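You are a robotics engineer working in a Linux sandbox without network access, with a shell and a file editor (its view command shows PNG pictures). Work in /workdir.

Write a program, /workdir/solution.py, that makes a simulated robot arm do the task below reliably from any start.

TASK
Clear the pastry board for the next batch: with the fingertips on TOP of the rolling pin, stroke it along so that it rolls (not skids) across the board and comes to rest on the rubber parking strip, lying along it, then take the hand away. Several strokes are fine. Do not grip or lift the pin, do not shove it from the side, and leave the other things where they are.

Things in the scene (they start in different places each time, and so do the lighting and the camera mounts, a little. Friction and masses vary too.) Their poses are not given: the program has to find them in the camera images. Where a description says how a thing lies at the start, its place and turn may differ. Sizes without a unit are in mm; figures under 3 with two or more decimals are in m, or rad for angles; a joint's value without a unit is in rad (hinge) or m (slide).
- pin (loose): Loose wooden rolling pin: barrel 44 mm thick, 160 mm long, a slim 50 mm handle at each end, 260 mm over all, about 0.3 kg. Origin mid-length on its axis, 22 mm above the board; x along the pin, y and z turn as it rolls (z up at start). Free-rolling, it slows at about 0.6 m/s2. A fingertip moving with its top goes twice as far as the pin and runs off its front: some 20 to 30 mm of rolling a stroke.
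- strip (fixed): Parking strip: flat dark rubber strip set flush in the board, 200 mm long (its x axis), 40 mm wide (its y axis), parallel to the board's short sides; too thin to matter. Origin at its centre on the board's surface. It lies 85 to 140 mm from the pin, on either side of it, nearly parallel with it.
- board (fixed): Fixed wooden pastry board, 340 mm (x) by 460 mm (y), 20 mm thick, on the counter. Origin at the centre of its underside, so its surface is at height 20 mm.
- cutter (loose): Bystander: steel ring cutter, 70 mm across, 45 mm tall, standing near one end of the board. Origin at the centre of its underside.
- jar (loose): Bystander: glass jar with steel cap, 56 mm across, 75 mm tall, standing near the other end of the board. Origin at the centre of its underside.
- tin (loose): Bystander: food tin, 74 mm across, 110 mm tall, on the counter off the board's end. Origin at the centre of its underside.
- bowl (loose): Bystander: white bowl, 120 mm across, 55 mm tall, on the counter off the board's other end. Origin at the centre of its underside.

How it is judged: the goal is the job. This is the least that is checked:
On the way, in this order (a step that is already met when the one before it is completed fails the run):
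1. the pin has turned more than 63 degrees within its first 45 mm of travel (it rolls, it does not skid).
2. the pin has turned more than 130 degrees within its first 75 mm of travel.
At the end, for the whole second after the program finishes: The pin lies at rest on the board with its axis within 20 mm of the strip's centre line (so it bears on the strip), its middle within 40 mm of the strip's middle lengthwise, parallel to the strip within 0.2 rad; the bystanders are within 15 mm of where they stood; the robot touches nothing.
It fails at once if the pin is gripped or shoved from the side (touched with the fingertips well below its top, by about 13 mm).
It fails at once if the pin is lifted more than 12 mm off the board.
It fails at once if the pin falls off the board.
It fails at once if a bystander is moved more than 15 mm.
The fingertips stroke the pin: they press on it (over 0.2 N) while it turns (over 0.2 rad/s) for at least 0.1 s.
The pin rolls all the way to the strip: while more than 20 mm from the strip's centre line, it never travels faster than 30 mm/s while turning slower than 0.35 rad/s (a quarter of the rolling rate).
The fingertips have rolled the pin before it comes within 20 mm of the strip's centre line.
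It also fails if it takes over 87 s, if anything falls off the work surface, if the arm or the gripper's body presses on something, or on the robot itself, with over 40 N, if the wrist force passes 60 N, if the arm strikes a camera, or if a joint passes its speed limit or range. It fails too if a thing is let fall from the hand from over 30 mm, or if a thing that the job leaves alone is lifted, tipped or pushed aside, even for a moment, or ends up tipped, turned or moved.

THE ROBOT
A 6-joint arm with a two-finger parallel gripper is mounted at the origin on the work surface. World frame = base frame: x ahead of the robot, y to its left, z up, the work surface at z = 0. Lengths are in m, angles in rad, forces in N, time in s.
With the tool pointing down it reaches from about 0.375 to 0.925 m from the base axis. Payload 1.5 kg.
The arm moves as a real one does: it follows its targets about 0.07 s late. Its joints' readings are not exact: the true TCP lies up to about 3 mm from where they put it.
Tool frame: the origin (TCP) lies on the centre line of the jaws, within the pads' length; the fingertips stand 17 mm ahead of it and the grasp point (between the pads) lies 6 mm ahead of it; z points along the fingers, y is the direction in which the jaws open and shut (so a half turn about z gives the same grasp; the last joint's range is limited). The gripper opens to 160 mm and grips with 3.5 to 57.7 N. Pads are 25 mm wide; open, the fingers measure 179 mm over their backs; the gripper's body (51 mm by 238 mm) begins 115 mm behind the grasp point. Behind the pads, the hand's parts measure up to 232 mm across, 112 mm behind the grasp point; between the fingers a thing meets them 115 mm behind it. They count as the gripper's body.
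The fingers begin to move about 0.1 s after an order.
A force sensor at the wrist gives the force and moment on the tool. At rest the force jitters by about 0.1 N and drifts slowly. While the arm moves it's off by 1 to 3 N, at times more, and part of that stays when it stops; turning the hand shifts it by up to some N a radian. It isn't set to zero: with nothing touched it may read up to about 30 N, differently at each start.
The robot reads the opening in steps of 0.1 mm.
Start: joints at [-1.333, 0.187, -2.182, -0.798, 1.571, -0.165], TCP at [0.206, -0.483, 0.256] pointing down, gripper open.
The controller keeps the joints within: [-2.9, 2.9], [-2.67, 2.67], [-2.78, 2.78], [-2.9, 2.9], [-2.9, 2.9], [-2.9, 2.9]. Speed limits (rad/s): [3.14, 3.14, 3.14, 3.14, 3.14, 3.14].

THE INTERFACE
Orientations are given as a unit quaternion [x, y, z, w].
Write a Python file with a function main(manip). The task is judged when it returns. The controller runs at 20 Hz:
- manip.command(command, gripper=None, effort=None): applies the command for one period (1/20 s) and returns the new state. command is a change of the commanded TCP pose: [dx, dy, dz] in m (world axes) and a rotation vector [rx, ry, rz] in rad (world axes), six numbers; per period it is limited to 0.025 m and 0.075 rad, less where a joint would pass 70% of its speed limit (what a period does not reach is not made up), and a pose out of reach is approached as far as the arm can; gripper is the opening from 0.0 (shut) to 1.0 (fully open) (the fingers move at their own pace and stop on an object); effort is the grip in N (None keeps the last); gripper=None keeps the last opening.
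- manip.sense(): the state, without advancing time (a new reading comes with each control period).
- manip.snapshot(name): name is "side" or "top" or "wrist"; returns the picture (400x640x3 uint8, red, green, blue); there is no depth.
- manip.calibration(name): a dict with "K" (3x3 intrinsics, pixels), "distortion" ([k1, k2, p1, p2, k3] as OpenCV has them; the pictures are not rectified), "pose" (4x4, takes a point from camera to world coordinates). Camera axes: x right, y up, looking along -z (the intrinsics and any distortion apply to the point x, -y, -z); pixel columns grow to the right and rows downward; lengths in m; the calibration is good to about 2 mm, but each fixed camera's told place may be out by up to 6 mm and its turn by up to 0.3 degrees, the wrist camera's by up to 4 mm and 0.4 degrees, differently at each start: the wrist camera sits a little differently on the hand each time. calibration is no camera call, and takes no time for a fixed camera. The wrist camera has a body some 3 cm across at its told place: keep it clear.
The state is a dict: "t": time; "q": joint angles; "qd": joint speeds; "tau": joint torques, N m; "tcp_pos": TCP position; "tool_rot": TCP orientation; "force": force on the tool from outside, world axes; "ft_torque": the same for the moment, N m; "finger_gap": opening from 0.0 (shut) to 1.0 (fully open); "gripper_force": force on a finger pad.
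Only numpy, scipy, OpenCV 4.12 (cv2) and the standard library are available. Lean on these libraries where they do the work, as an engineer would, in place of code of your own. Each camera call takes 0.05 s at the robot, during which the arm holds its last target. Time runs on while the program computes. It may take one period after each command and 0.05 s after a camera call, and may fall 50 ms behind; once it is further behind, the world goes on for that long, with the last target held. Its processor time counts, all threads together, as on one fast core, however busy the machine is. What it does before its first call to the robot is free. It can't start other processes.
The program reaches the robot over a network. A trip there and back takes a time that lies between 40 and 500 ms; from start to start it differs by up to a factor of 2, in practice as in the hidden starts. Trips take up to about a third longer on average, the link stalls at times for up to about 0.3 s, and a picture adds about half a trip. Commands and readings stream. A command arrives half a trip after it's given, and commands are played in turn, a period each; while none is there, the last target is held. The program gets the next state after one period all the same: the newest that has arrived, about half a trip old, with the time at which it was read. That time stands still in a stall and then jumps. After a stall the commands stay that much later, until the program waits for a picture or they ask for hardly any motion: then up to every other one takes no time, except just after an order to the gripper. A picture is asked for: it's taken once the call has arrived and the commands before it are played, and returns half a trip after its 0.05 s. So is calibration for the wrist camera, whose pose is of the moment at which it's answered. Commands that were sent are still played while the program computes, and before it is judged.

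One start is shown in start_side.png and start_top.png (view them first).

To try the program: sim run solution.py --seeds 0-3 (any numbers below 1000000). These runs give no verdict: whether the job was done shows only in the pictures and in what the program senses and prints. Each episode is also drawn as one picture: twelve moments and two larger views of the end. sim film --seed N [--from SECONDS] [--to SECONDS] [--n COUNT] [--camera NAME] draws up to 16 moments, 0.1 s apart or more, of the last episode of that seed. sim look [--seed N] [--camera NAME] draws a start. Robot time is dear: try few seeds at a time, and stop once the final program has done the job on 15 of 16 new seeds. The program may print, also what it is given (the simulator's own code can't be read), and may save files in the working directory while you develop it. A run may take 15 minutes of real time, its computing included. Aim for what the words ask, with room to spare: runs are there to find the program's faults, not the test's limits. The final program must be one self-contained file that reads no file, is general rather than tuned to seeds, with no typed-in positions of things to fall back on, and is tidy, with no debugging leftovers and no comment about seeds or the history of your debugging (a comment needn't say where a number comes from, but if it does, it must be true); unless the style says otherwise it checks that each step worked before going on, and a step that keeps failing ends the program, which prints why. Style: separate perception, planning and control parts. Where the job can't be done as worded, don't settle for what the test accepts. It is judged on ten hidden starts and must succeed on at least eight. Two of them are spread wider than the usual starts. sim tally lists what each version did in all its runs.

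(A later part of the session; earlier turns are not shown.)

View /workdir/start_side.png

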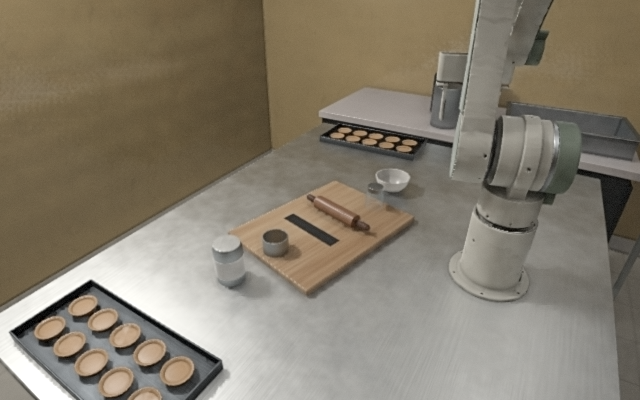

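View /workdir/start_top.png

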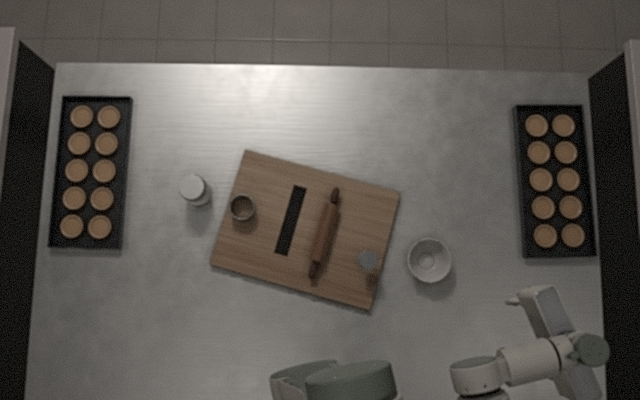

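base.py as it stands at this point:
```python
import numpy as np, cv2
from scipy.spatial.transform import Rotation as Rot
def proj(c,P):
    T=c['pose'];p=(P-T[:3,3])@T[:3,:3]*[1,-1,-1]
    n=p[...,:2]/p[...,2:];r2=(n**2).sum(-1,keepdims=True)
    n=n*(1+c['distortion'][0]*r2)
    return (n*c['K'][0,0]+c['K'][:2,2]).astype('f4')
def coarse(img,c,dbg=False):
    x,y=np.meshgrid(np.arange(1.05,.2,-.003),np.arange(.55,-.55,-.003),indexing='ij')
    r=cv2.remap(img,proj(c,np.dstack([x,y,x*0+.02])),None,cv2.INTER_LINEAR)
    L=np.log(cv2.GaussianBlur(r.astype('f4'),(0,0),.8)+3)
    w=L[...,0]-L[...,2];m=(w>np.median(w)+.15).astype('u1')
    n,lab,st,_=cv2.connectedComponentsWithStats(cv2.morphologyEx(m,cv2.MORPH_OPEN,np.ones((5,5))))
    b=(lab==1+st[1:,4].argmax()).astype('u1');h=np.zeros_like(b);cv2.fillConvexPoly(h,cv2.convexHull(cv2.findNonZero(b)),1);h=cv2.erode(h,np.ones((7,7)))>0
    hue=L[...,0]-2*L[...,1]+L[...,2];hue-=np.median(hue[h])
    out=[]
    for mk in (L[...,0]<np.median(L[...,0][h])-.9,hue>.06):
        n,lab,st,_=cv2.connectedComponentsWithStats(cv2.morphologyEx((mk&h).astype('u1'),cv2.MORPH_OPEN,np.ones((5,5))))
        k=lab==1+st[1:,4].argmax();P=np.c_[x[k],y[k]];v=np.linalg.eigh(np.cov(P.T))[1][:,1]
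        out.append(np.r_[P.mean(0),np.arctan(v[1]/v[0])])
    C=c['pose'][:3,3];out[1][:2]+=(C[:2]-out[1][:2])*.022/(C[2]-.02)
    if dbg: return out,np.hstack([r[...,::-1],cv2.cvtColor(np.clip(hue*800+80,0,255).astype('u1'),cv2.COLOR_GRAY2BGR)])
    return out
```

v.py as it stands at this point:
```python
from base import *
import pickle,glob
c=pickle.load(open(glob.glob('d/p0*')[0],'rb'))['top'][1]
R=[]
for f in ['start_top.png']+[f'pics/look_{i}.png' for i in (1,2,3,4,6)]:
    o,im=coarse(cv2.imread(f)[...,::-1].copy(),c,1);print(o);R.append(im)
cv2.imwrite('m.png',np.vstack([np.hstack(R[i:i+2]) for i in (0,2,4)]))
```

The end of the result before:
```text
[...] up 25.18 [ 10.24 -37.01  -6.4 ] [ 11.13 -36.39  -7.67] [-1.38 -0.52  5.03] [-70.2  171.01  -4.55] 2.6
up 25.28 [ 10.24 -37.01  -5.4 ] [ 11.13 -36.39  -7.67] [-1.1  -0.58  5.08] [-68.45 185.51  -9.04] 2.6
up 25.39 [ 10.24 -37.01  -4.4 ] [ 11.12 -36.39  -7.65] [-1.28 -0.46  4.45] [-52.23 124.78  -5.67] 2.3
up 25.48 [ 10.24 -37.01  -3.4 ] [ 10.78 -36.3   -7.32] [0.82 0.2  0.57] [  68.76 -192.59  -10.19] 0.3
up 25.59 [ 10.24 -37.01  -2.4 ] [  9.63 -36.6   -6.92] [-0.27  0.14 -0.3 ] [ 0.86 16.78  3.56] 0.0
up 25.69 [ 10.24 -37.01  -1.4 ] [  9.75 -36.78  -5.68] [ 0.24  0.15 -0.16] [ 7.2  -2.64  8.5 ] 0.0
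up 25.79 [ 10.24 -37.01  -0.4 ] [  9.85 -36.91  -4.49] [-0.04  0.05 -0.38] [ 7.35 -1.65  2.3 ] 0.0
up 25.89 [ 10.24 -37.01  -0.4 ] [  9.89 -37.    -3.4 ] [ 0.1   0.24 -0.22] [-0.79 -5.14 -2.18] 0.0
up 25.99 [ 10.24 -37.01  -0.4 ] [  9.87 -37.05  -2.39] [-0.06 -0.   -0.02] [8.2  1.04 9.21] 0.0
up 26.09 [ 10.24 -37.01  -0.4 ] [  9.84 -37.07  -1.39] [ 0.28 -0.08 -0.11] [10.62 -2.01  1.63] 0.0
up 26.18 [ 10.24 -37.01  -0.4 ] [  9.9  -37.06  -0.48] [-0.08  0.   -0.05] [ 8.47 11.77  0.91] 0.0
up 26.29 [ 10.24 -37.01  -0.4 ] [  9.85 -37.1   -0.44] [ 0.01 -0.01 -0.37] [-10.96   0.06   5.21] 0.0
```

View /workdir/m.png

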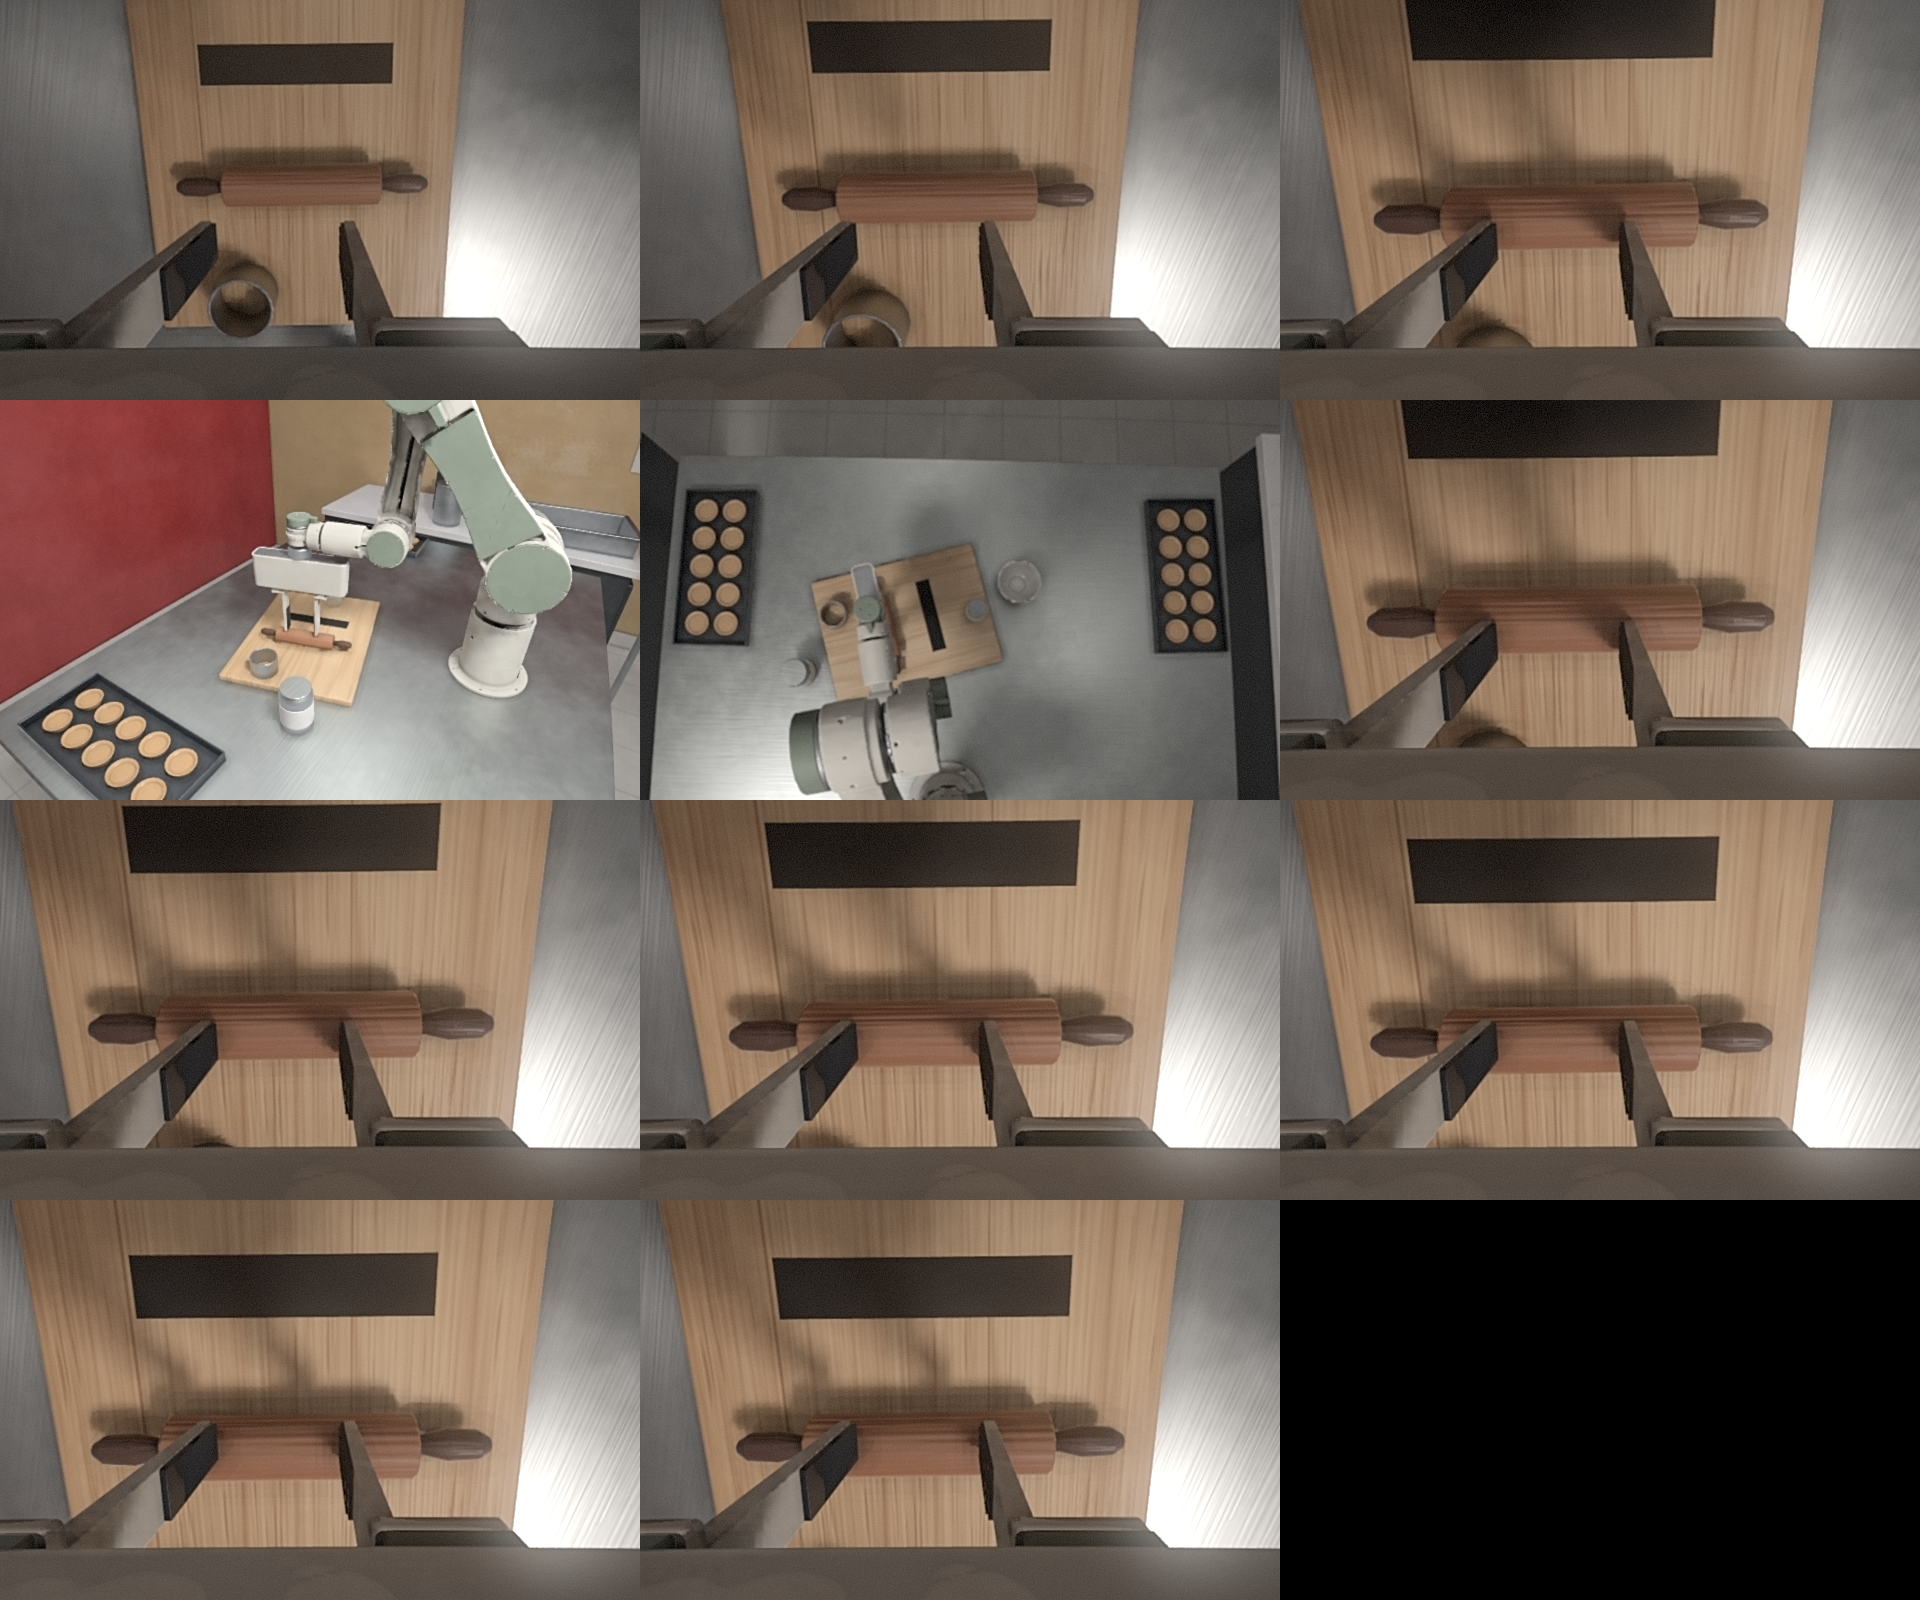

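```bash
cd /workdir; cat > solution.py <<'E'
"""Roll the rolling pin onto the parking strip with fingertip strokes on its top.

The top camera finds the pin and the strip; the wrist camera measures the pin
before and after every stroke. The hand points down with its jaws part open along
the barrel, so that the flat ends of both fingers lie on the crown of the pin.
Lengths are in m, angles in rad, forces in N and times in s.
"""
from collections import namedtuple

import cv2
import numpy as np
from scipy.spatial.transform import Rotation

# Sizes of the things and of the hand.
BOARD_SIZE = (0.340, 0.460)
BOARD_Z = 0.020
STRIP_SIZE = (0.200, 0.040)
BARREL_LENGTH = 0.160
PIN_RADIUS = 0.022
PIN_AXIS_Z = BOARD_Z + PIN_RADIUS
FINGERTIP_AHEAD = 0.017
REACH = (0.375, 0.925)
PERIOD = 0.05

# Heights of the TCP.
NOMINAL_TOUCH_Z = PIN_AXIS_Z + PIN_RADIUS + FINGERTIP_AHEAD
SURVEY_Z = 0.140
TRAVEL_Z = 0.250
HOVER = 0.006                 # fingertips above the pin between strokes

# Stroking.
JAW_OPENING = 0.4
MAX_ROLL = 0.018              # pin travel per stroke: stays on the flat of the fingertip
STROKE_SPEED = 0.040          # peak speed of the hand; the pin goes half as fast
TOUCH_SPEED = 0.0015
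TOUCH_FORCE = 1.5
PRESS_FORCE = 5.0
PRESS_RANGE = (3.0, 9.0)
FORCE_LIMIT = 25.0
STIFFNESS = 11000.0           # N per m of commanded depth
MAX_DEPTH = 0.006             # never command further below the nominal top of the pin

# When the pin counts as parked, and when to give up.
PARKED_ACROSS = 0.004
PARKED_ALONG = 0.035
PARKED_SKEW = 0.17
ATTEMPTS = 3
LAST_STROKE_TIME = 75.0


class StepFailed(Exception):
    """A step did not work; the message says why."""


class Pose(namedtuple("Pose", "xy yaw")):
    """Place of a thing in the plane, and the direction of its x axis."""

    @property
    def along(self):
        return np.array([np.cos(self.yaw), np.sin(self.yaw)])

    @property
    def across(self):
        return np.array([-np.sin(self.yaw), np.cos(self.yaw)])

    def shifted(self, offset):
        return Pose(self.xy + offset, self.yaw)


# ------------------------------------------------------------------ perception

MIN_MATCH = 0.55              # least correlation that counts as having seen a thing


class View:
    """A picture with the calibration that holds for it."""

    def __init__(self, image, calibration, camera_pose):
        self.image = image
        self.K = np.asarray(calibration["K"], float)
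        self.distortion = np.asarray(calibration["distortion"], float)
        self.centre = camera_pose[:3, 3]
        self.to_camera = np.diag([1.0, -1.0, -1.0]) @ camera_pose[:3, :3].T

    def rectify(self, frame, z, size, step):
        """Log colours of a level patch centred on `frame`, with columns along its x axis."""
        pixels = np.rint(np.asarray(size) / step).astype(int)
        axes = step * np.column_stack([frame.along, frame.across])
        corner = frame.xy - axes @ (pixels - 1) / 2
        to_ray = np.column_stack([np.vstack([axes, [0, 0]]), np.r_[corner, z] - self.centre])
        maps = cv2.initUndistortRectifyMap(
            self.K, self.distortion, np.linalg.inv(self.to_camera @ to_ray), np.eye(3),
            tuple(pixels.tolist()), cv2.CV_32FC1)
        patch = cv2.remap(self.image, *maps, cv2.INTER_LINEAR, borderMode=cv2.BORDER_REPLICATE)
        return np.log(cv2.GaussianBlur(patch.astype(np.float32), (0, 0), 0.8) + 10)


def darkness(colours):
    return -colours[..., 0]


def redness(colours):
    """High on the red-brown barrel, low on the yellower board, lit or in shadow."""
    return colours[..., 0] - 2 * colours[..., 1] + colours[..., 2]


def find_bar(view, name, feature, size, z, guess, search, turns, step):
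    """Pose of the rectangle that stands out in `feature`, within `search` of `guess`."""
    border = 0.012
    template = np.pad(np.ones(np.rint(np.asarray(size) / step).astype(int)[::-1], np.float32),
                      round(border / step))
    patch_size = np.add(size, 2 * border) + 2 * np.asarray(search)
    best_score, best = MIN_MATCH, None
    for turn in turns:
        frame = Pose(guess.xy, guess.yaw + turn)
        scores = cv2.matchTemplate(feature(view.rectify(frame, z, patch_size, step)),
                                   template, cv2.TM_CCOEFF_NORMED)
        _, score, _, peak = cv2.minMaxLoc(scores)
        if score > best_score:
            dx, dy = (peak - (np.array(scores.shape[::-1]) - 1) / 2) * step
            best_score, best = score, frame.shifted(dx * frame.along + dy * frame.across)
    if best is None:
        raise StepFailed(f"the {name} cannot be seen")
    return best


def find_board(view):
    """The board is the warm-coloured patch of the right size within the arm's reach."""
    step = 0.004
    area = Pose(np.array([np.mean(REACH), 0.0]), 0.0)
    colours = view.rectify(area, BOARD_Z, (1.0, 1.4), step)
    warmth = np.clip(300 * (colours[..., 0] - colours[..., 2]) + 30, 0, 255).astype(np.uint8)
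    _, mask = cv2.threshold(warmth, 0, 1, cv2.THRESH_OTSU)
    mask = cv2.morphologyEx(mask, cv2.MORPH_OPEN, np.ones((5, 5), np.uint8))
    contours, _ = cv2.findContours(mask, cv2.RETR_EXTERNAL, cv2.CHAIN_APPROX_SIMPLE)
    for contour in sorted(contours, key=cv2.contourArea, reverse=True):
        centre, sides, degrees = cv2.minAreaRect(contour)
        if np.allclose(np.sort(sides) * step, BOARD_SIZE, atol=0.05):
            degrees += 90 * (sides[0] > sides[1])
            offset = (centre - (np.array(mask.shape[::-1]) - 1) / 2) * step
            return Pose(area.xy + offset, np.radians((degrees + 90) % 180 - 90))
    raise StepFailed("the board cannot be seen")


def find_scene(view):
    """Rough poses of the pin and the strip from the top camera."""
    board = find_board(view)
    strip = find_bar(view, "strip", darkness, STRIP_SIZE, BOARD_Z, board,
                     (0.06, 0.19), np.linspace(-0.06, 0.06, 7), 0.002)
    pin = find_bar(view, "pin", redness, (BARREL_LENGTH, 2 * PIN_RADIUS), PIN_AXIS_Z, board,
                   (0.07, 0.19), np.linspace(-0.3, 0.3, 21), 0.002)
    return pin, strip


def measure_strip(view, guess):
    return find_bar(view, "strip", darkness, STRIP_SIZE, BOARD_Z, guess,
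                    (0.025, 0.025), np.linspace(-0.05, 0.05, 21), 0.001)


def measure_pin(view, guess):
    """Close up, the barrel's outline on the plane of its axis is wider and off centre."""
    aside, depth = (guess.xy - view.centre[:2]) @ guess.across, view.centre[2] - PIN_AXIS_Z
    half_angle = np.arcsin(PIN_RADIUS / np.hypot(aside, depth))
    edges = depth * np.tan(np.arctan2(aside, depth) + np.array([-half_angle, half_angle]))
    outline = find_bar(view, "pin", redness, (BARREL_LENGTH, np.ptp(edges)), PIN_AXIS_Z, guess,
                       (0.025, 0.035), np.linspace(-0.1, 0.1, 21), 0.001)
    return outline.shifted((aside - edges.mean()) * guess.across)


def camera_offset(pin_before_turn, pin_after_turn):
    """Error in the wrist camera's told place: a half turn of the hand reverses it."""
    offset = (pin_after_turn.xy - pin_before_turn.xy) / 2
    if np.linalg.norm(offset) > 0.012:
        raise StepFailed("the two wrist views of the pin disagree")
    return offset


# -------------------------------------------------------------------- planning

Stroke = namedtuple("Stroke", "start end hand_yaw roll")


def parking_error(pin, strip):
    """The pin's offset across and along the strip, and its skew."""
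    offset = pin.xy - strip.xy
    return offset @ strip.across, offset @ strip.along, pin.yaw - strip.yaw


def side_of_strip(pin, strip):
    """+1 if the strip lies toward the pin's `across` direction, otherwise -1."""
    return 1.0 if (strip.xy - pin.xy) @ pin.across > 0 else -1.0


def hand_yaw(pin, side):
    """Yaw that puts the jaws along the barrel and the wrist camera on the given side."""
    return pin.yaw + side * np.pi / 2


def plan_stroke(pin, strip, side):
    """The next of the equal strokes that bring the pin to the strip's centre line.

    The fingertips go twice as far as the pin, so they start half a roll behind its
    crown and end half a roll ahead of it.
    """
    across, _, skew = parking_error(pin, strip)
    remaining = -across / np.cos(skew)
    count = max(1.0, np.ceil((abs(remaining) - PARKED_ACROSS / 2) / MAX_ROLL))
    roll = np.clip(remaining / count, -MAX_ROLL, MAX_ROLL) * pin.across
    return Stroke(pin.xy - roll / 2, pin.xy + 1.5 * roll, hand_yaw(pin, side), roll)


def stroke_worked(stroke, before, after):
    """True if the pin went at least half as far as planned."""
    return (after.xy - before.xy) @ stroke.roll > 0.5 * stroke.roll @ stroke.roll


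# --------------------------------------------------------------------- control

def tool_pose(state):
    pose = np.eye(4)
    pose[:3, :3] = Rotation.from_quat(state["tool_rot"]).as_matrix()
    pose[:3, 3] = state["tcp_pos"]
    return pose


class Arm:
    """Moves the downward-pointing hand and keeps track of its commanded pose."""

    TURN_SPEED = 1.3

    def __init__(self, manip):
        self.manip = manip
        pose = tool_pose(manip.sense())
        self.position = pose[:3, 3]
        self.yaw = np.arctan2(pose[1, 0], pose[0, 0])

    def step(self, shift=(0, 0, 0), turn=(0, 0, 0)):
        self.position = self.position + shift
        self.yaw += turn[2]
        return self.manip.command(np.r_[shift, turn].astype(float), gripper=JAW_OPENING)

    def move(self, xy=None, z=None, yaw=None, speed=0.3, check=None):
        """Eased straight move at a peak `speed`; `check` sees every state on the way."""
        goal = np.r_[self.position[:2] if xy is None else xy, self.position[2] if z is None else z]
        shift, turn = goal - self.position, 0.0 if yaw is None else yaw - self.yaw
        duration = 1.5 * max(np.linalg.norm(shift) / speed, abs(turn) / self.TURN_SPEED, 0.15)
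        phase = np.linspace(0, 1, int(np.ceil(duration / PERIOD)) + 1)
        for share in np.diff(phase ** 2 * (3 - 2 * phase)):
            state = self.step(share * shift, (0, 0, share * turn))
            if check:
                check(state)

    def hold(self, periods):
        return [self.step() for _ in range(periods)]

    def settle(self):
        """State at rest: the wrist calibration is answered only after all earlier commands."""
        self.hold(4)
        self.manip.calibration("wrist")
        return self.manip.sense()

    def vertical_force(self):
        return np.mean([state["force"][2] for state in self.hold(3)])

    def go_to(self, xy, z, yaw):
        """Move through free space, then correct place and tilt until the readings agree."""
        upright = Rotation.from_euler("xz", [np.pi, yaw])
        for _ in range(ATTEMPTS + 1):
            self.move(xy, z, yaw)
            state = self.settle()
            twist = (upright * Rotation.from_quat(state["tool_rot"]).inv()).as_rotvec()
            self.position, self.yaw = np.array(state["tcp_pos"]), yaw - twist[2]
            if np.linalg.norm(self.position - np.r_[xy, z]) < 0.003 and np.linalg.norm(twist) < 0.003:
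                return
            for _ in range(4):
                self.step(turn=(twist[0] / 4, twist[1] / 4, 0))
        raise StepFailed("the arm does not reach its place over the pin")


class Cameras:
    """Takes calibrated pictures."""

    def __init__(self, manip, arm):
        self.manip, self.arm = manip, arm
        self.wrist_calibration = manip.calibration("wrist")
        self.mount = np.linalg.inv(tool_pose(manip.sense())) @ self.wrist_calibration["pose"]

    def top(self):
        calibration = self.manip.calibration("top")
        return View(self.manip.snapshot("top"), calibration, np.asarray(calibration["pose"]))

    def wrist(self):
        self.arm.hold(4)
        image = self.manip.snapshot("wrist")
        return View(image, self.wrist_calibration, tool_pose(self.manip.sense()) @ self.mount)

    def remove_offset(self, offset):
        """Correct the mount for an error given in world axes at the present hand pose."""
        self.mount[:3, 3] -= tool_pose(self.manip.sense())[:3, :3].T @ np.r_[offset, 0]


class Fingertips:
    """Presses on the top of the pin and strokes it, watching the wrist force."""

    def __init__(self, arm):
        self.arm = arm
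        self.press_z = None       # commanded height that gives the pressing force
        self.free_force = 0.0     # what the sensor reads with nothing touched

    def guard(self, state):
        if np.linalg.norm(state["force"] - self.free_force) > FORCE_LIMIT:
            raise StepFailed("the fingertips met too much force")

    def feel_for_top(self):
        """Creep down; the height is read from the same state as the force, so delay is harmless."""
        while self.arm.position[2] > NOMINAL_TOUCH_Z - MAX_DEPTH:
            state = self.arm.step((0, 0, -TOUCH_SPEED * PERIOD))
            if state["force"][2] - self.free_force[2] > TOUCH_FORCE:
                return state["tcp_pos"][2]
        raise StepFailed("the fingertips did not find the top of the pin")

    def press(self):
        if self.press_z is None:
            self.press_z = self.feel_for_top() - (PRESS_FORCE - TOUCH_FORCE) / STIFFNESS
        for _ in range(ATTEMPTS + 2):
            self.arm.move(z=max(self.press_z, NOMINAL_TOUCH_Z - MAX_DEPTH), speed=0.015,
                          check=self.guard)
            self.arm.settle()
            force = self.arm.vertical_force() - self.free_force[2]
            self.press_z += 0.8 * (force - PRESS_FORCE) / STIFFNESS
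            if PRESS_RANGE[0] < force < PRESS_RANGE[1]:
                return force
        raise StepFailed("the fingertips do not press steadily on the pin")

    def stroke(self, stroke):
        """Hover, press, draw the hand along and lift it again. Returns the pressing force."""
        hover_z = (NOMINAL_TOUCH_Z if self.press_z is None else self.press_z) + HOVER
        self.arm.move(stroke.start, hover_z, stroke.hand_yaw, speed=0.06)
        self.arm.settle()
        self.free_force = np.mean([state["force"] for state in self.arm.hold(3)], axis=0)
        try:
            force = self.press()
            self.arm.move(stroke.end, speed=STROKE_SPEED, check=self.guard)
            self.arm.hold(2)
            return force
        except StepFailed:
            self.press_z = None
            raise
        finally:
            self.arm.move(z=hover_z, speed=0.025)


# ------------------------------------------------------------------------ task

def retry(action):
    """Repeat a failing step a few times before passing its failure on."""
    for _ in range(ATTEMPTS - 1):
        try:
            return action()
        except StepFailed as failure:
            print(f"Trying again: {failure}.")
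    return action()


def survey(arm, cameras):
    """Bring the hand over the pin, true up the wrist camera, and measure pin and strip."""
    rough_pin, rough_strip = retry(lambda: find_scene(cameras.top()))
    side = side_of_strip(rough_pin, rough_strip)
    arm.move(rough_pin.xy, TRAVEL_Z, hand_yaw(rough_pin, -side))
    sightings = []
    for facing in (-side, side):
        arm.go_to(rough_pin.xy, SURVEY_Z, hand_yaw(rough_pin, facing))
        sightings.append(retry(lambda: measure_pin(cameras.wrist(), rough_pin)))
    cameras.remove_offset(camera_offset(*sightings))

    def measure_both():
        view = cameras.wrist()
        return measure_pin(view, sightings[-1]), measure_strip(view, rough_strip)

    return retry(measure_both)


def roll_to_strip(manip, arm, cameras, pin, strip):
    """Stroke and look again until the pin is on the strip's centre line."""
    fingertips, side, failures = Fingertips(arm), side_of_strip(pin, strip), 0
    while abs(parking_error(pin, strip)[0]) > PARKED_ACROSS:
        if manip.sense()["t"] > LAST_STROKE_TIME:
            raise StepFailed("no time is left for another stroke")
        before, stroke = pin, plan_stroke(pin, strip, side)
        try:
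            force, problem = fingertips.stroke(stroke), None
        except StepFailed as failure:
            problem = str(failure)
        pin = retry(lambda: measure_pin(cameras.wrist(), before.shifted(stroke.roll / 2)))
        if problem is None and not stroke_worked(stroke, before, pin):
            problem = "the pin does not follow the fingertips"
        if problem is None:
            failures = 0
            print(f"Stroke at {force:.1f} N: rolled {1e3 * np.linalg.norm(pin.xy - before.xy):.1f} mm "
                  f"of {1e3 * np.linalg.norm(stroke.roll):.1f} mm planned.")
            continue
        failures += 1
        if failures == ATTEMPTS:
            raise StepFailed(problem)
        print(f"Trying again: {problem}.")
    return pin


def confirm_parked(cameras, pin, strip):
    """Look once more from above, with the hand clear."""
    across, along, skew = parking_error(retry(lambda: measure_pin(cameras.wrist(), pin)), strip)
    where = f"{1e3 * across:.0f} mm across the strip, {1e3 * along:.0f} mm along it, skew {skew:.2f} rad"
    if abs(across) > 3 * PARKED_ACROSS or abs(along) > PARKED_ALONG or abs(skew) > PARKED_SKEW:
        raise StepFailed(f"the pin is not well parked: {where}")
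    print(f"Pin parked: {where}.")


def main(manip):
    arm = Arm(manip)
    cameras = Cameras(manip, arm)
    try:
        try:
            pin, strip = survey(arm, cameras)
            pin = roll_to_strip(manip, arm, cameras, pin, strip)
        finally:
            arm.move(z=TRAVEL_Z)
        confirm_parked(cameras, pin, strip)
    except StepFailed as failure:
        print(f"Stopped: {failure}.")
E
for s in $(seq 7 30); do sim look --seed $s --camera top >/dev/null; done
cat > v.py <<'E'
import solution as S,pickle,glob,cv2,numpy as np,time
from base import proj
np.set_printoptions(precision=3,suppress=True,linewidth=150)
sc=[];mm=cv2.minMaxLoc
def f(a):
    r=mm(a);sc.append(r[1]);return r
cv2.minMaxLoc=f
def draw(im,c,p,size,z):
    P=np.array([np.r_[p.xy+a*size[0]/2*p.along+b*size[1]/2*p.across,z] for a,b in((1,1),(1,-1),(-1,-1),(-1,1))])
    cv2.polylines(im,[(proj(c,P)*16).astype('i4')],True,(0,255,0),1,cv2.LINE_AA,4)
c=pickle.load(open(glob.glob('d/p0*')[0],'rb'))['top'][1]
R=[]
for fn in [f for f in sorted(glob.glob('pics/look_*')) if f[-6:] not in('_7.png','_8.png')]:
    im=cv2.imread(fn);sc.clear();t=time.process_time()
    pin,st=S.find_scene(S.View(im[...,::-1].copy(),c,c['pose']))
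    print(fn,pin.xy,np.array([st.yaw,*S.parking_error(pin,st),max(sc[:7]),max(sc[7:]),time.process_time()-t]))
    draw(im,c,pin,(.16,.044),.042);draw(im,c,st,(.2,.04),.02);R.append(im[60:330,160:480])
cv2.imwrite('m.png',np.vstack([np.hstack(R[i:i+6]) for i in range(0,30,6)]))
log,pics=pickle.load(open('d/p1.pkl','rb'));pin=S.Pose(np.array([.4613,.1797]),.27)
for n,im,c,s in pics:
    if n!='wrist':continue
    v=S.View(im,c,c['pose']);sc.clear();t=time.process_time();pin=S.measure_pin(v,pin);a=max(sc);t=time.process_time()-t
    print(pin.xy*1e3,round(pin.yaw,3),round(a,2),round(t,3),'rel',((pin.xy-s['tcp_pos'][:2])@pin.across*1e3).round(1),S.measure_strip(v,S.Pose(np.array([.4904,.0611]),.27)))
E
python3 v.py
```

View /workdir/m.png

```text
pics/look_1.png [0.453 0.177] [ 0.266  0.122 -0.004  0.     0.892  0.852  0.1  ]
pics/look_10.png [ 0.455 -0.066] [ 0.169 -0.109 -0.054 -0.03   0.858  0.681  0.096]
pics/look_11.png [ 0.602 -0.123] [ 0.167 -0.12  -0.011 -0.06   0.901  0.665  0.101]
pics/look_12.png [0.531 0.045] [-0.16   0.094 -0.    -0.03   0.908  0.843  0.097]
pics/look_13.png [ 0.511 -0.177] [-0.257 -0.116  0.014  0.     0.862  0.762  0.09 ]
pics/look_14.png [0.612 0.188] [-0.185  0.098 -0.01  -0.03   0.902  0.814  0.086]
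pics/look_15.png [0.605 0.171] [-0.111  0.108 -0.016  0.06   0.912  0.83   0.089]
pics/look_16.png [0.643 0.009] [ 0.23  -0.112 -0.001 -0.06   0.904  0.808  0.088]
pics/look_17.png [ 0.596 -0.087] [-0.234 -0.092 -0.001  0.03   0.918  0.827  0.095]
pics/look_18.png [0.62  0.045] [-0.087  0.096  0.011  0.02   0.898  0.818  0.066]
pics/look_19.png [ 0.696 -0.129] [-0.093 -0.12   0.01   0.     0.904  0.76   0.086]
pics/look_2.png [0.674 0.03 ] [-0.233  0.114  0.006 -0.03   0.908  0.825  0.095]
pics/look_20.png [ 0.65  -0.046] [-0.219 -0.122 -0.008  0.03   0.906  0.841  0.093]
pics/look_21.png [ 0.44  -0.037] [-0.249 -0.106 -0.001 -0.03   0.908  0.795  0.096]
pics/look_22.png [ 0.525 -0.125] [ 0.018 -0.102  0.008 -0.03   0.849  0.841  0.094]
pics/look_23.png [0.517 0.025] [-0.261 -0.116  0.006  0.     0.902  0.829  0.088]
pics/look_24.png [ 0.556 -0.224] [ 0.103 -0.122 -0.007 -0.06   0.904  0.853  0.077]
pics/look_25.png [0.693 0.091] [-0.231  0.122 -0.    -0.06   0.911  0.796  0.083]
pics/look_26.png [ 0.576 -0.011] [ 0.015  0.104 -0.004  0.     0.861  0.791  0.089]
pics/look_27.png [ 0.608 -0.013] [-0.04   0.112 -0.005  0.06   0.907  0.738  0.1  ]
pics/look_28.png [ 0.551 -0.245] [ 0.109 -0.12   0.001  0.05   0.909  0.766  0.085]
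pics/look_29.png [0.572 0.094] [-0.111  0.105  0.014 -0.06   0.895  0.836  0.097]
pics/look_3.png [0.46  0.033] [ 0.047  0.118 -0.012  0.     0.892  0.802  0.088]
pics/look_30.png [0.688 0.03 ] [-0.254  0.102 -0.012  0.03   0.888  0.806  0.096]
pics/look_31.png [0.546 0.088] [-0.107  0.11   0.005  0.03   0.911  0.749  0.091]
pics/look_32.png [ 0.54  -0.103] [ 0.082 -0.118 -0.008  0.03   0.919  0.859  0.099]
pics/look_4.png [0.61  0.161] [-0.213  0.106 -0.006  0.     0.879  0.78   0.095]
pics/look_5.png [0.456 0.02 ] [-0.111 -0.096  0.001 -0.06   0.881  0.822  0.092]
pics/look_6.png [ 0.509 -0.115] [-0.077 -0.122 -0.006  0.03   0.911  0.791  0.091]
pics/look_9.png [ 0.514 -0.002] [-0.175  0.12  -0.01  -0.03   0.904  0.779  0.088]
[460.142 172.862] 0.28 0.87 0.084 rel -4.7 Pose(xy=array([0.499, 0.056]), yaw=np.float64(0.28))
[459.002 173.207] 0.28 0.85 0.081 rel -5.5 Pose(xy=array([0.499, 0.056]), yaw=np.float64(0.28))
Traceback (most recent call last):
  File "/workdir/v.py", line 23, in <module>
    print(pin.xy*1e3,round(pin.yaw,3),round(a,2),round(t,3),'rel',((pin.xy-s['tcp_pos'][:2])@pin.across*1e3).round(1),S.measure_strip(v,S.Pose(np.array([.4904,.0611]),.27)))
                                                                                                                      ~~~~~~~~~~~~~~~^^^^^^^^^^^^^^^^^^^^^^^^^^^^^^^^^^^^^^^
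  File "/workdir/solution.py", line 156, in measure_strip
    return find_bar(view, "strip", darkness, STRIP_SIZE, BOARD_Z, guess,
  File "/workdir/solution.py", line 123, in find_bar
    raise StepFailed(f"the {name} cannot be seen")
solution.StepFailed: the strip cannot be seen
```

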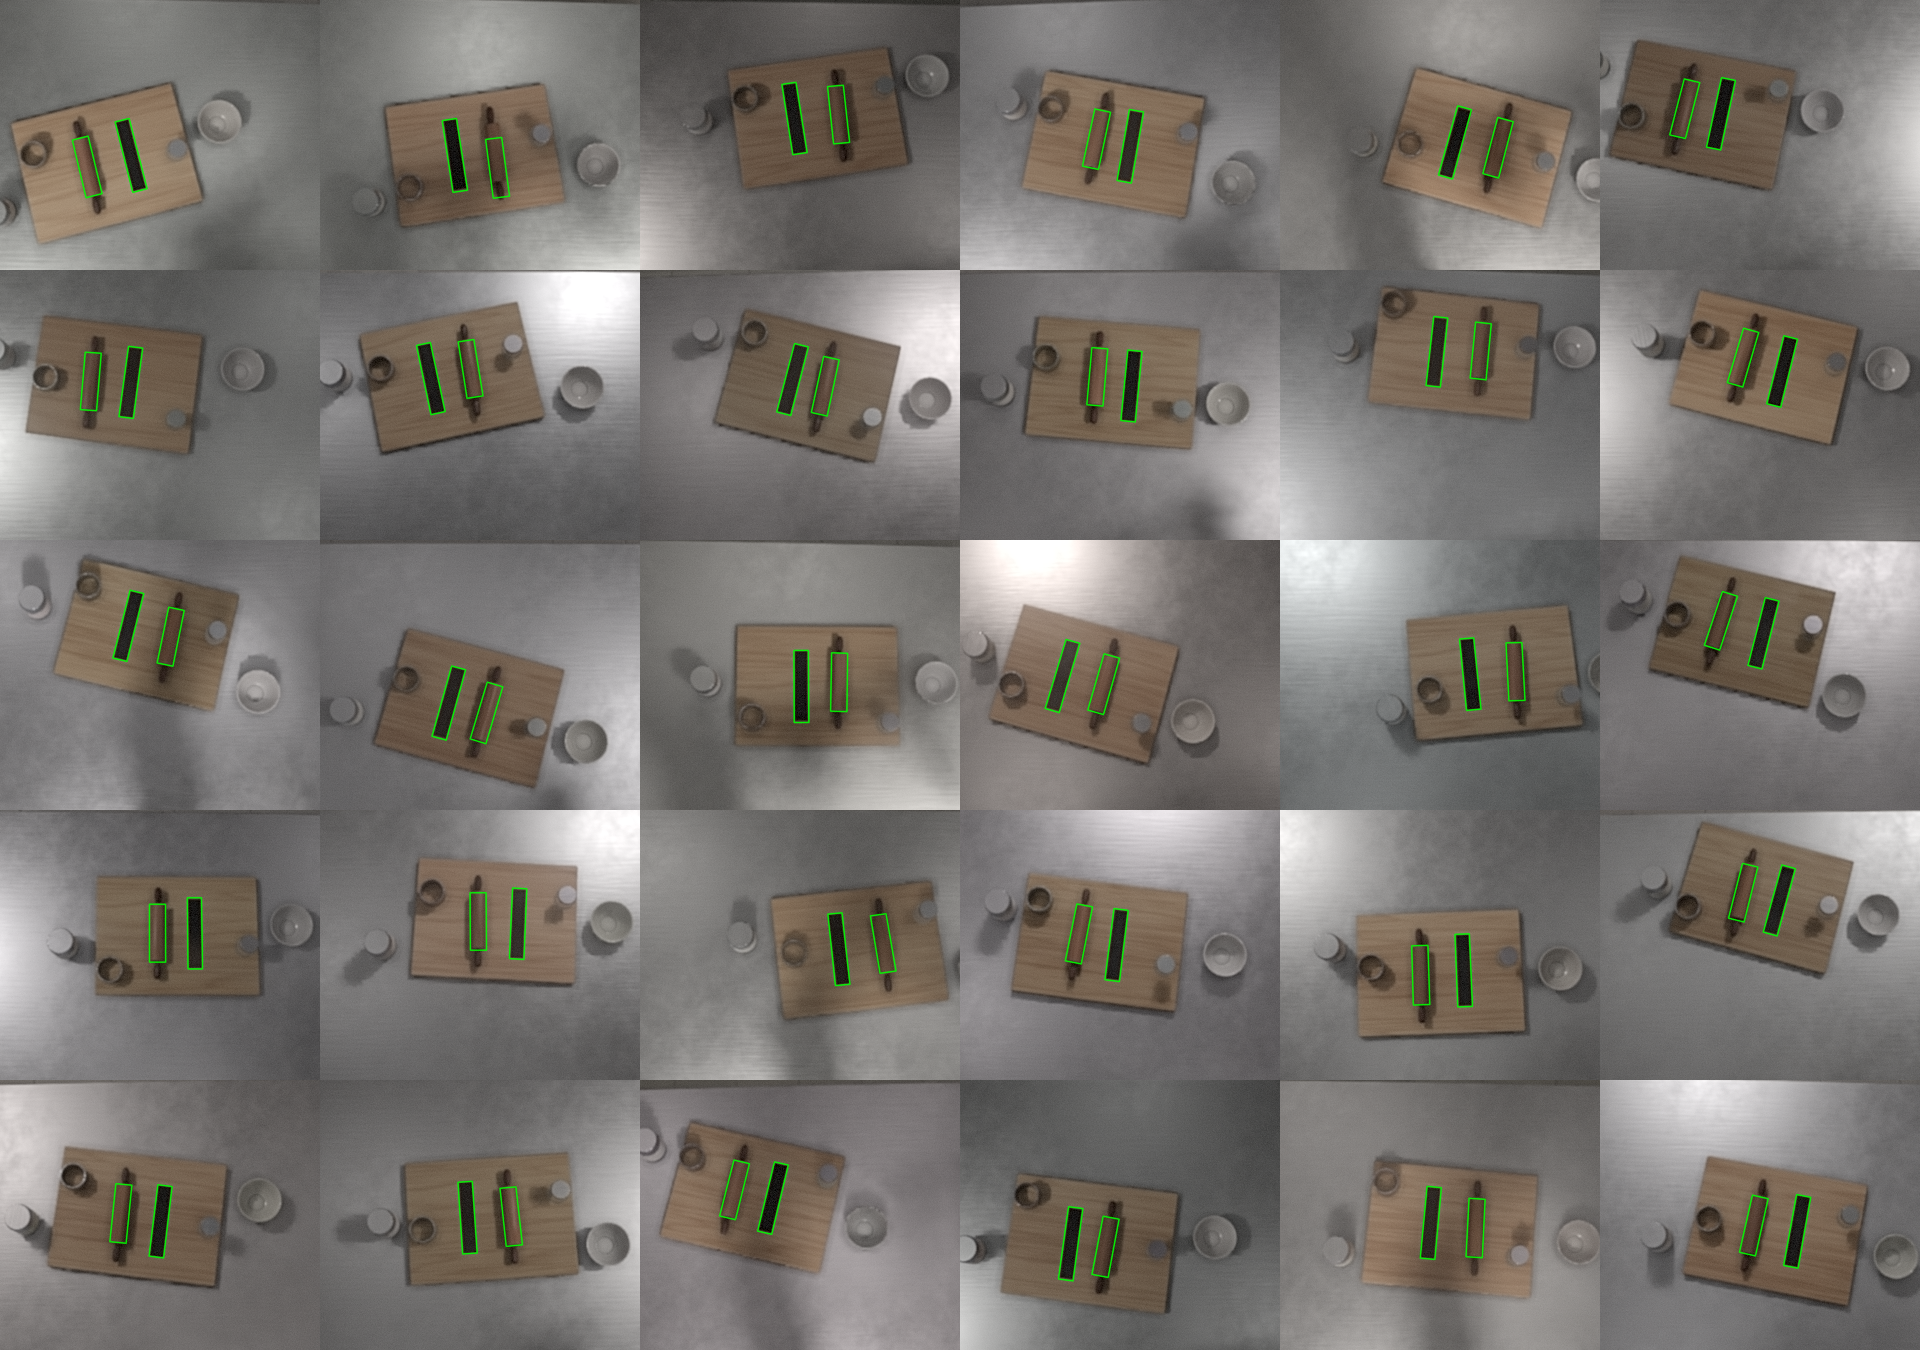

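```bash
cd /workdir; python3 - <<'E'
s=open('solution.py').read()
a=s.index('def find_bar');b=s.index('    best_score, best = MIN')
s=s[:a]+'''def draw_template(sizes, step):
    """Concentric rectangles on an empty border, brighter where they overlap."""
    outer = np.max(sizes, axis=0) + 0.024
    x, y = (np.abs(np.arange(n) - (n - 1) / 2) for n in np.rint(outer / step).astype(int))
    return sum(np.outer(np.clip(width / step / 2 + 0.5 - y, 0, 1),
                        np.clip(length / step / 2 + 0.5 - x, 0, 1))
               for length, width in sizes).astype(np.float32)


def find_shape(view, name, feature, sizes, z, guess, search, turns, step):
    """Pose of the shape that stands out in `feature`, within `search` of `guess`."""
    template = draw_template(sizes, step)
    patch_size = step * np.array(template.shape[::-1]) + 2 * np.asarray(search)
'''+s[b:]
s=s.replace('''find_bar(view, "strip", darkness, STRIP_SIZE, BOARD_Z, board,
''','''find_shape(view, "strip", darkness, [STRIP_SIZE], BOARD_Z, board,
  ''').replace('''find_bar(view, "pin", redness, (BARREL_LENGTH, 2 * PIN_RADIUS), PIN_AXIS_Z, board,
''','''find_shape(view, "pin", redness, pin_outline(2 * PIN_RADIUS), PIN_AXIS_Z, board,
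  ''').replace('''find_bar(view, "strip", darkness, STRIP_SIZE, BOARD_Z, guess,
''','''find_shape(view, "strip", darkness, [STRIP_SIZE], BOARD_Z, guess,
  ''').replace('''find_bar(view, "pin", redness, (BARREL_LENGTH, np.ptp(edges)), PIN_AXIS_Z, guess,
                       (0.025,''','''find_shape(view, "pin", redness, pin_outline(np.ptp(edges)), PIN_AXIS_Z, guess,
                         (0.035,''')
s=s.replace('''def draw_template''','''def pin_outline(barrel_width):
    return [(BARREL_LENGTH, barrel_width), (PIN_LENGTH, HANDLE_WIDTH)]


def draw_template''').replace('PIN_RADIUS = 0.022','PIN_LENGTH = 0.260\nHANDLE_WIDTH = 0.018\nPIN_RADIUS = 0.022')
s=s.replace('''    """Concentric rectangles on an empty border, brighter where they overlap."""''','''    """Concentric rectangles on an empty border; all but the first count half."""''')
s=s.replace('''    return sum(np.outer(np.clip(width / step / 2 + 0.5 - y, 0, 1),
                        np.clip(length / step / 2 + 0.5 - x, 0, 1))
               for length, width in sizes).astype(np.float32)''','''    body, *parts = (np.outer(np.clip(width / step / 2 + 0.5 - y, 0, 1),
                             np.clip(length / step / 2 + 0.5 - x, 0, 1)) for length, width in sizes)
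    return np.max([body] + [part / 2 for part in parts], axis=0).astype(np.float32)''')
s=s.replace('''
    def measure_both():
        view = cameras.wrist()
        return measure_pin(view, sightings[-1]), measure_strip(view, rough_strip)

    return retry(measure_both)
''','''    pin = retry(lambda: measure_pin(cameras.wrist(), sightings[-1]))
    arm.move((pin.xy + rough_strip.xy) / 2, speed=0.15)
    arm.settle()
    strip = retry(lambda: measure_strip(cameras.wrist(), rough_strip))
    arm.move(pin.xy, NOMINAL_TOUCH_Z + 3 * HOVER, speed=0.15)
    return pin, strip
''')
open('solution.py','w').write(s)
v=open('v.py').read().replace(",S.measure_strip(v,S.Pose(np.array([.4904,.0611]),.27)))",")\n    F.append(pat(v,pin))")
v=v.replace("R=[]","""R=[];F=[]
def pat(v,p):
    c=v.rectify(p,.042,(.33,.14),.001);return np.hstack([np.clip(np.exp(c)-10,0,255)[...,::-1].astype('u1'),cv2.cvtColor(np.clip(S.redness(c)*700+100,0,255).astype('u1'),8)])""").replace("    draw(im,c,pin","    if len(F)<9:F.append(pat(S.View(im[...,::-1].copy(),c,c['pose']),pin))\n    draw(im,c,pin")
v+="cv2.imwrite('m.png',np.hstack([np.vstack(F[:9]),np.vstack(F[9:18])]))"
open('v.py','w').write(v)
E
python3 v.py
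```

View /workdir/m.png

```text
pics/look_1.png [0.455 0.177] [ 0.266  0.122 -0.002  0.     0.892  0.901  0.137]
pics/look_10.png [ 0.492 -0.061] [ 0.169 -0.109 -0.015 -0.06   0.858  0.682  0.118]
pics/look_11.png [ 0.556 -0.128] [ 0.167 -0.118 -0.057 -0.09   0.901  0.63   0.115]
pics/look_12.png [0.529 0.045] [-0.16   0.094 -0.002 -0.03   0.908  0.879  0.105]
pics/look_13.png [ 0.509 -0.176] [-0.257 -0.116  0.012  0.     0.862  0.792  0.117]
pics/look_14.png [0.609 0.189] [-0.185  0.098 -0.014  0.     0.902  0.869  0.119]
pics/look_15.png [0.605 0.171] [-0.111  0.108 -0.016  0.03   0.912  0.852  0.117]
pics/look_16.png [0.641 0.009] [ 0.23  -0.112 -0.003 -0.06   0.904  0.86   0.097]
pics/look_17.png [ 0.596 -0.087] [-0.234 -0.092 -0.001  0.03   0.918  0.857  0.092]
pics/look_18.png [0.62  0.045] [-0.087  0.096  0.011  0.02   0.898  0.857  0.091]
pics/look_19.png [ 0.696 -0.129] [-0.093 -0.12   0.01   0.     0.904  0.781  0.103]
pics/look_2.png [0.676 0.029] [-0.233  0.114  0.008 -0.03   0.908  0.805  0.115]
pics/look_20.png [ 0.65  -0.046] [-0.219 -0.122 -0.008  0.03   0.906  0.863  0.108]
pics/look_21.png [ 0.44  -0.035] [-0.249 -0.104 -0.002  0.     0.908  0.801  0.109]
pics/look_22.png [ 0.525 -0.125] [ 0.018 -0.102  0.008 -0.03   0.849  0.891  0.121]
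pics/look_23.png [0.519 0.025] [-0.261 -0.116  0.007  0.03   0.902  0.875  0.123]
pics/look_24.png [ 0.556 -0.224] [ 0.103 -0.122 -0.007 -0.06   0.904  0.893  0.123]
pics/look_25.png [0.693 0.091] [-0.231  0.122 -0.    -0.03   0.911  0.817  0.14 ]
pics/look_26.png [ 0.577 -0.011] [ 0.015  0.104 -0.002 -0.03   0.861  0.801  0.115]
pics/look_27.png [ 0.612 -0.013] [-0.04   0.112 -0.001  0.06   0.907  0.751  0.116]
pics/look_28.png [ 0.549 -0.245] [ 0.109 -0.12  -0.001  0.02   0.909  0.789  0.119]
pics/look_29.png [0.57  0.094] [-0.111  0.106  0.012 -0.03   0.895  0.878  0.091]
pics/look_3.png [0.462 0.033] [ 0.047  0.118 -0.01   0.     0.892  0.794  0.085]
pics/look_30.png [0.686 0.03 ] [-0.254  0.102 -0.014  0.03   0.888  0.85   0.114]
pics/look_31.png [0.544 0.088] [-0.107  0.11   0.003  0.03   0.911  0.757  0.106]
pics/look_32.png [ 0.541 -0.103] [ 0.082 -0.118 -0.008  0.     0.919  0.883  0.115]
pics/look_4.png [0.612 0.161] [-0.213  0.106 -0.004  0.     0.879  0.807  0.112]
pics/look_5.png [0.455 0.019] [-0.111 -0.096  0.001 -0.03   0.881  0.851  0.133]
pics/look_6.png [ 0.509 -0.115] [-0.077 -0.122 -0.006  0.06   0.911  0.787  0.108]
pics/look_9.png [ 0.514 -0.002] [-0.175  0.12  -0.01  -0.03   0.904  0.799  0.113]
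[461.103 173.138] 0.28 0.89 0.112 rel -4.7
[460.925 173.76 ] 0.28 0.88 0.116 rel -5.5
[461.77  174.439] 0.28 0.84 0.114 rel -5.1
[461.942 173.839] 0.28 0.84 0.128 rel -5.6
[462.283 169.037] 0.28 0.83 0.142 rel -1.4
[462.678 164.189] 0.29 0.83 0.136 rel 3.5
[464.052 159.584] 0.29 0.82 0.13 rel 8.3
[465.402 154.919] 0.28 0.82 0.127 rel 13.1
[466.297 155.424] 0.28 0.82 0.122 rel 13.7
```

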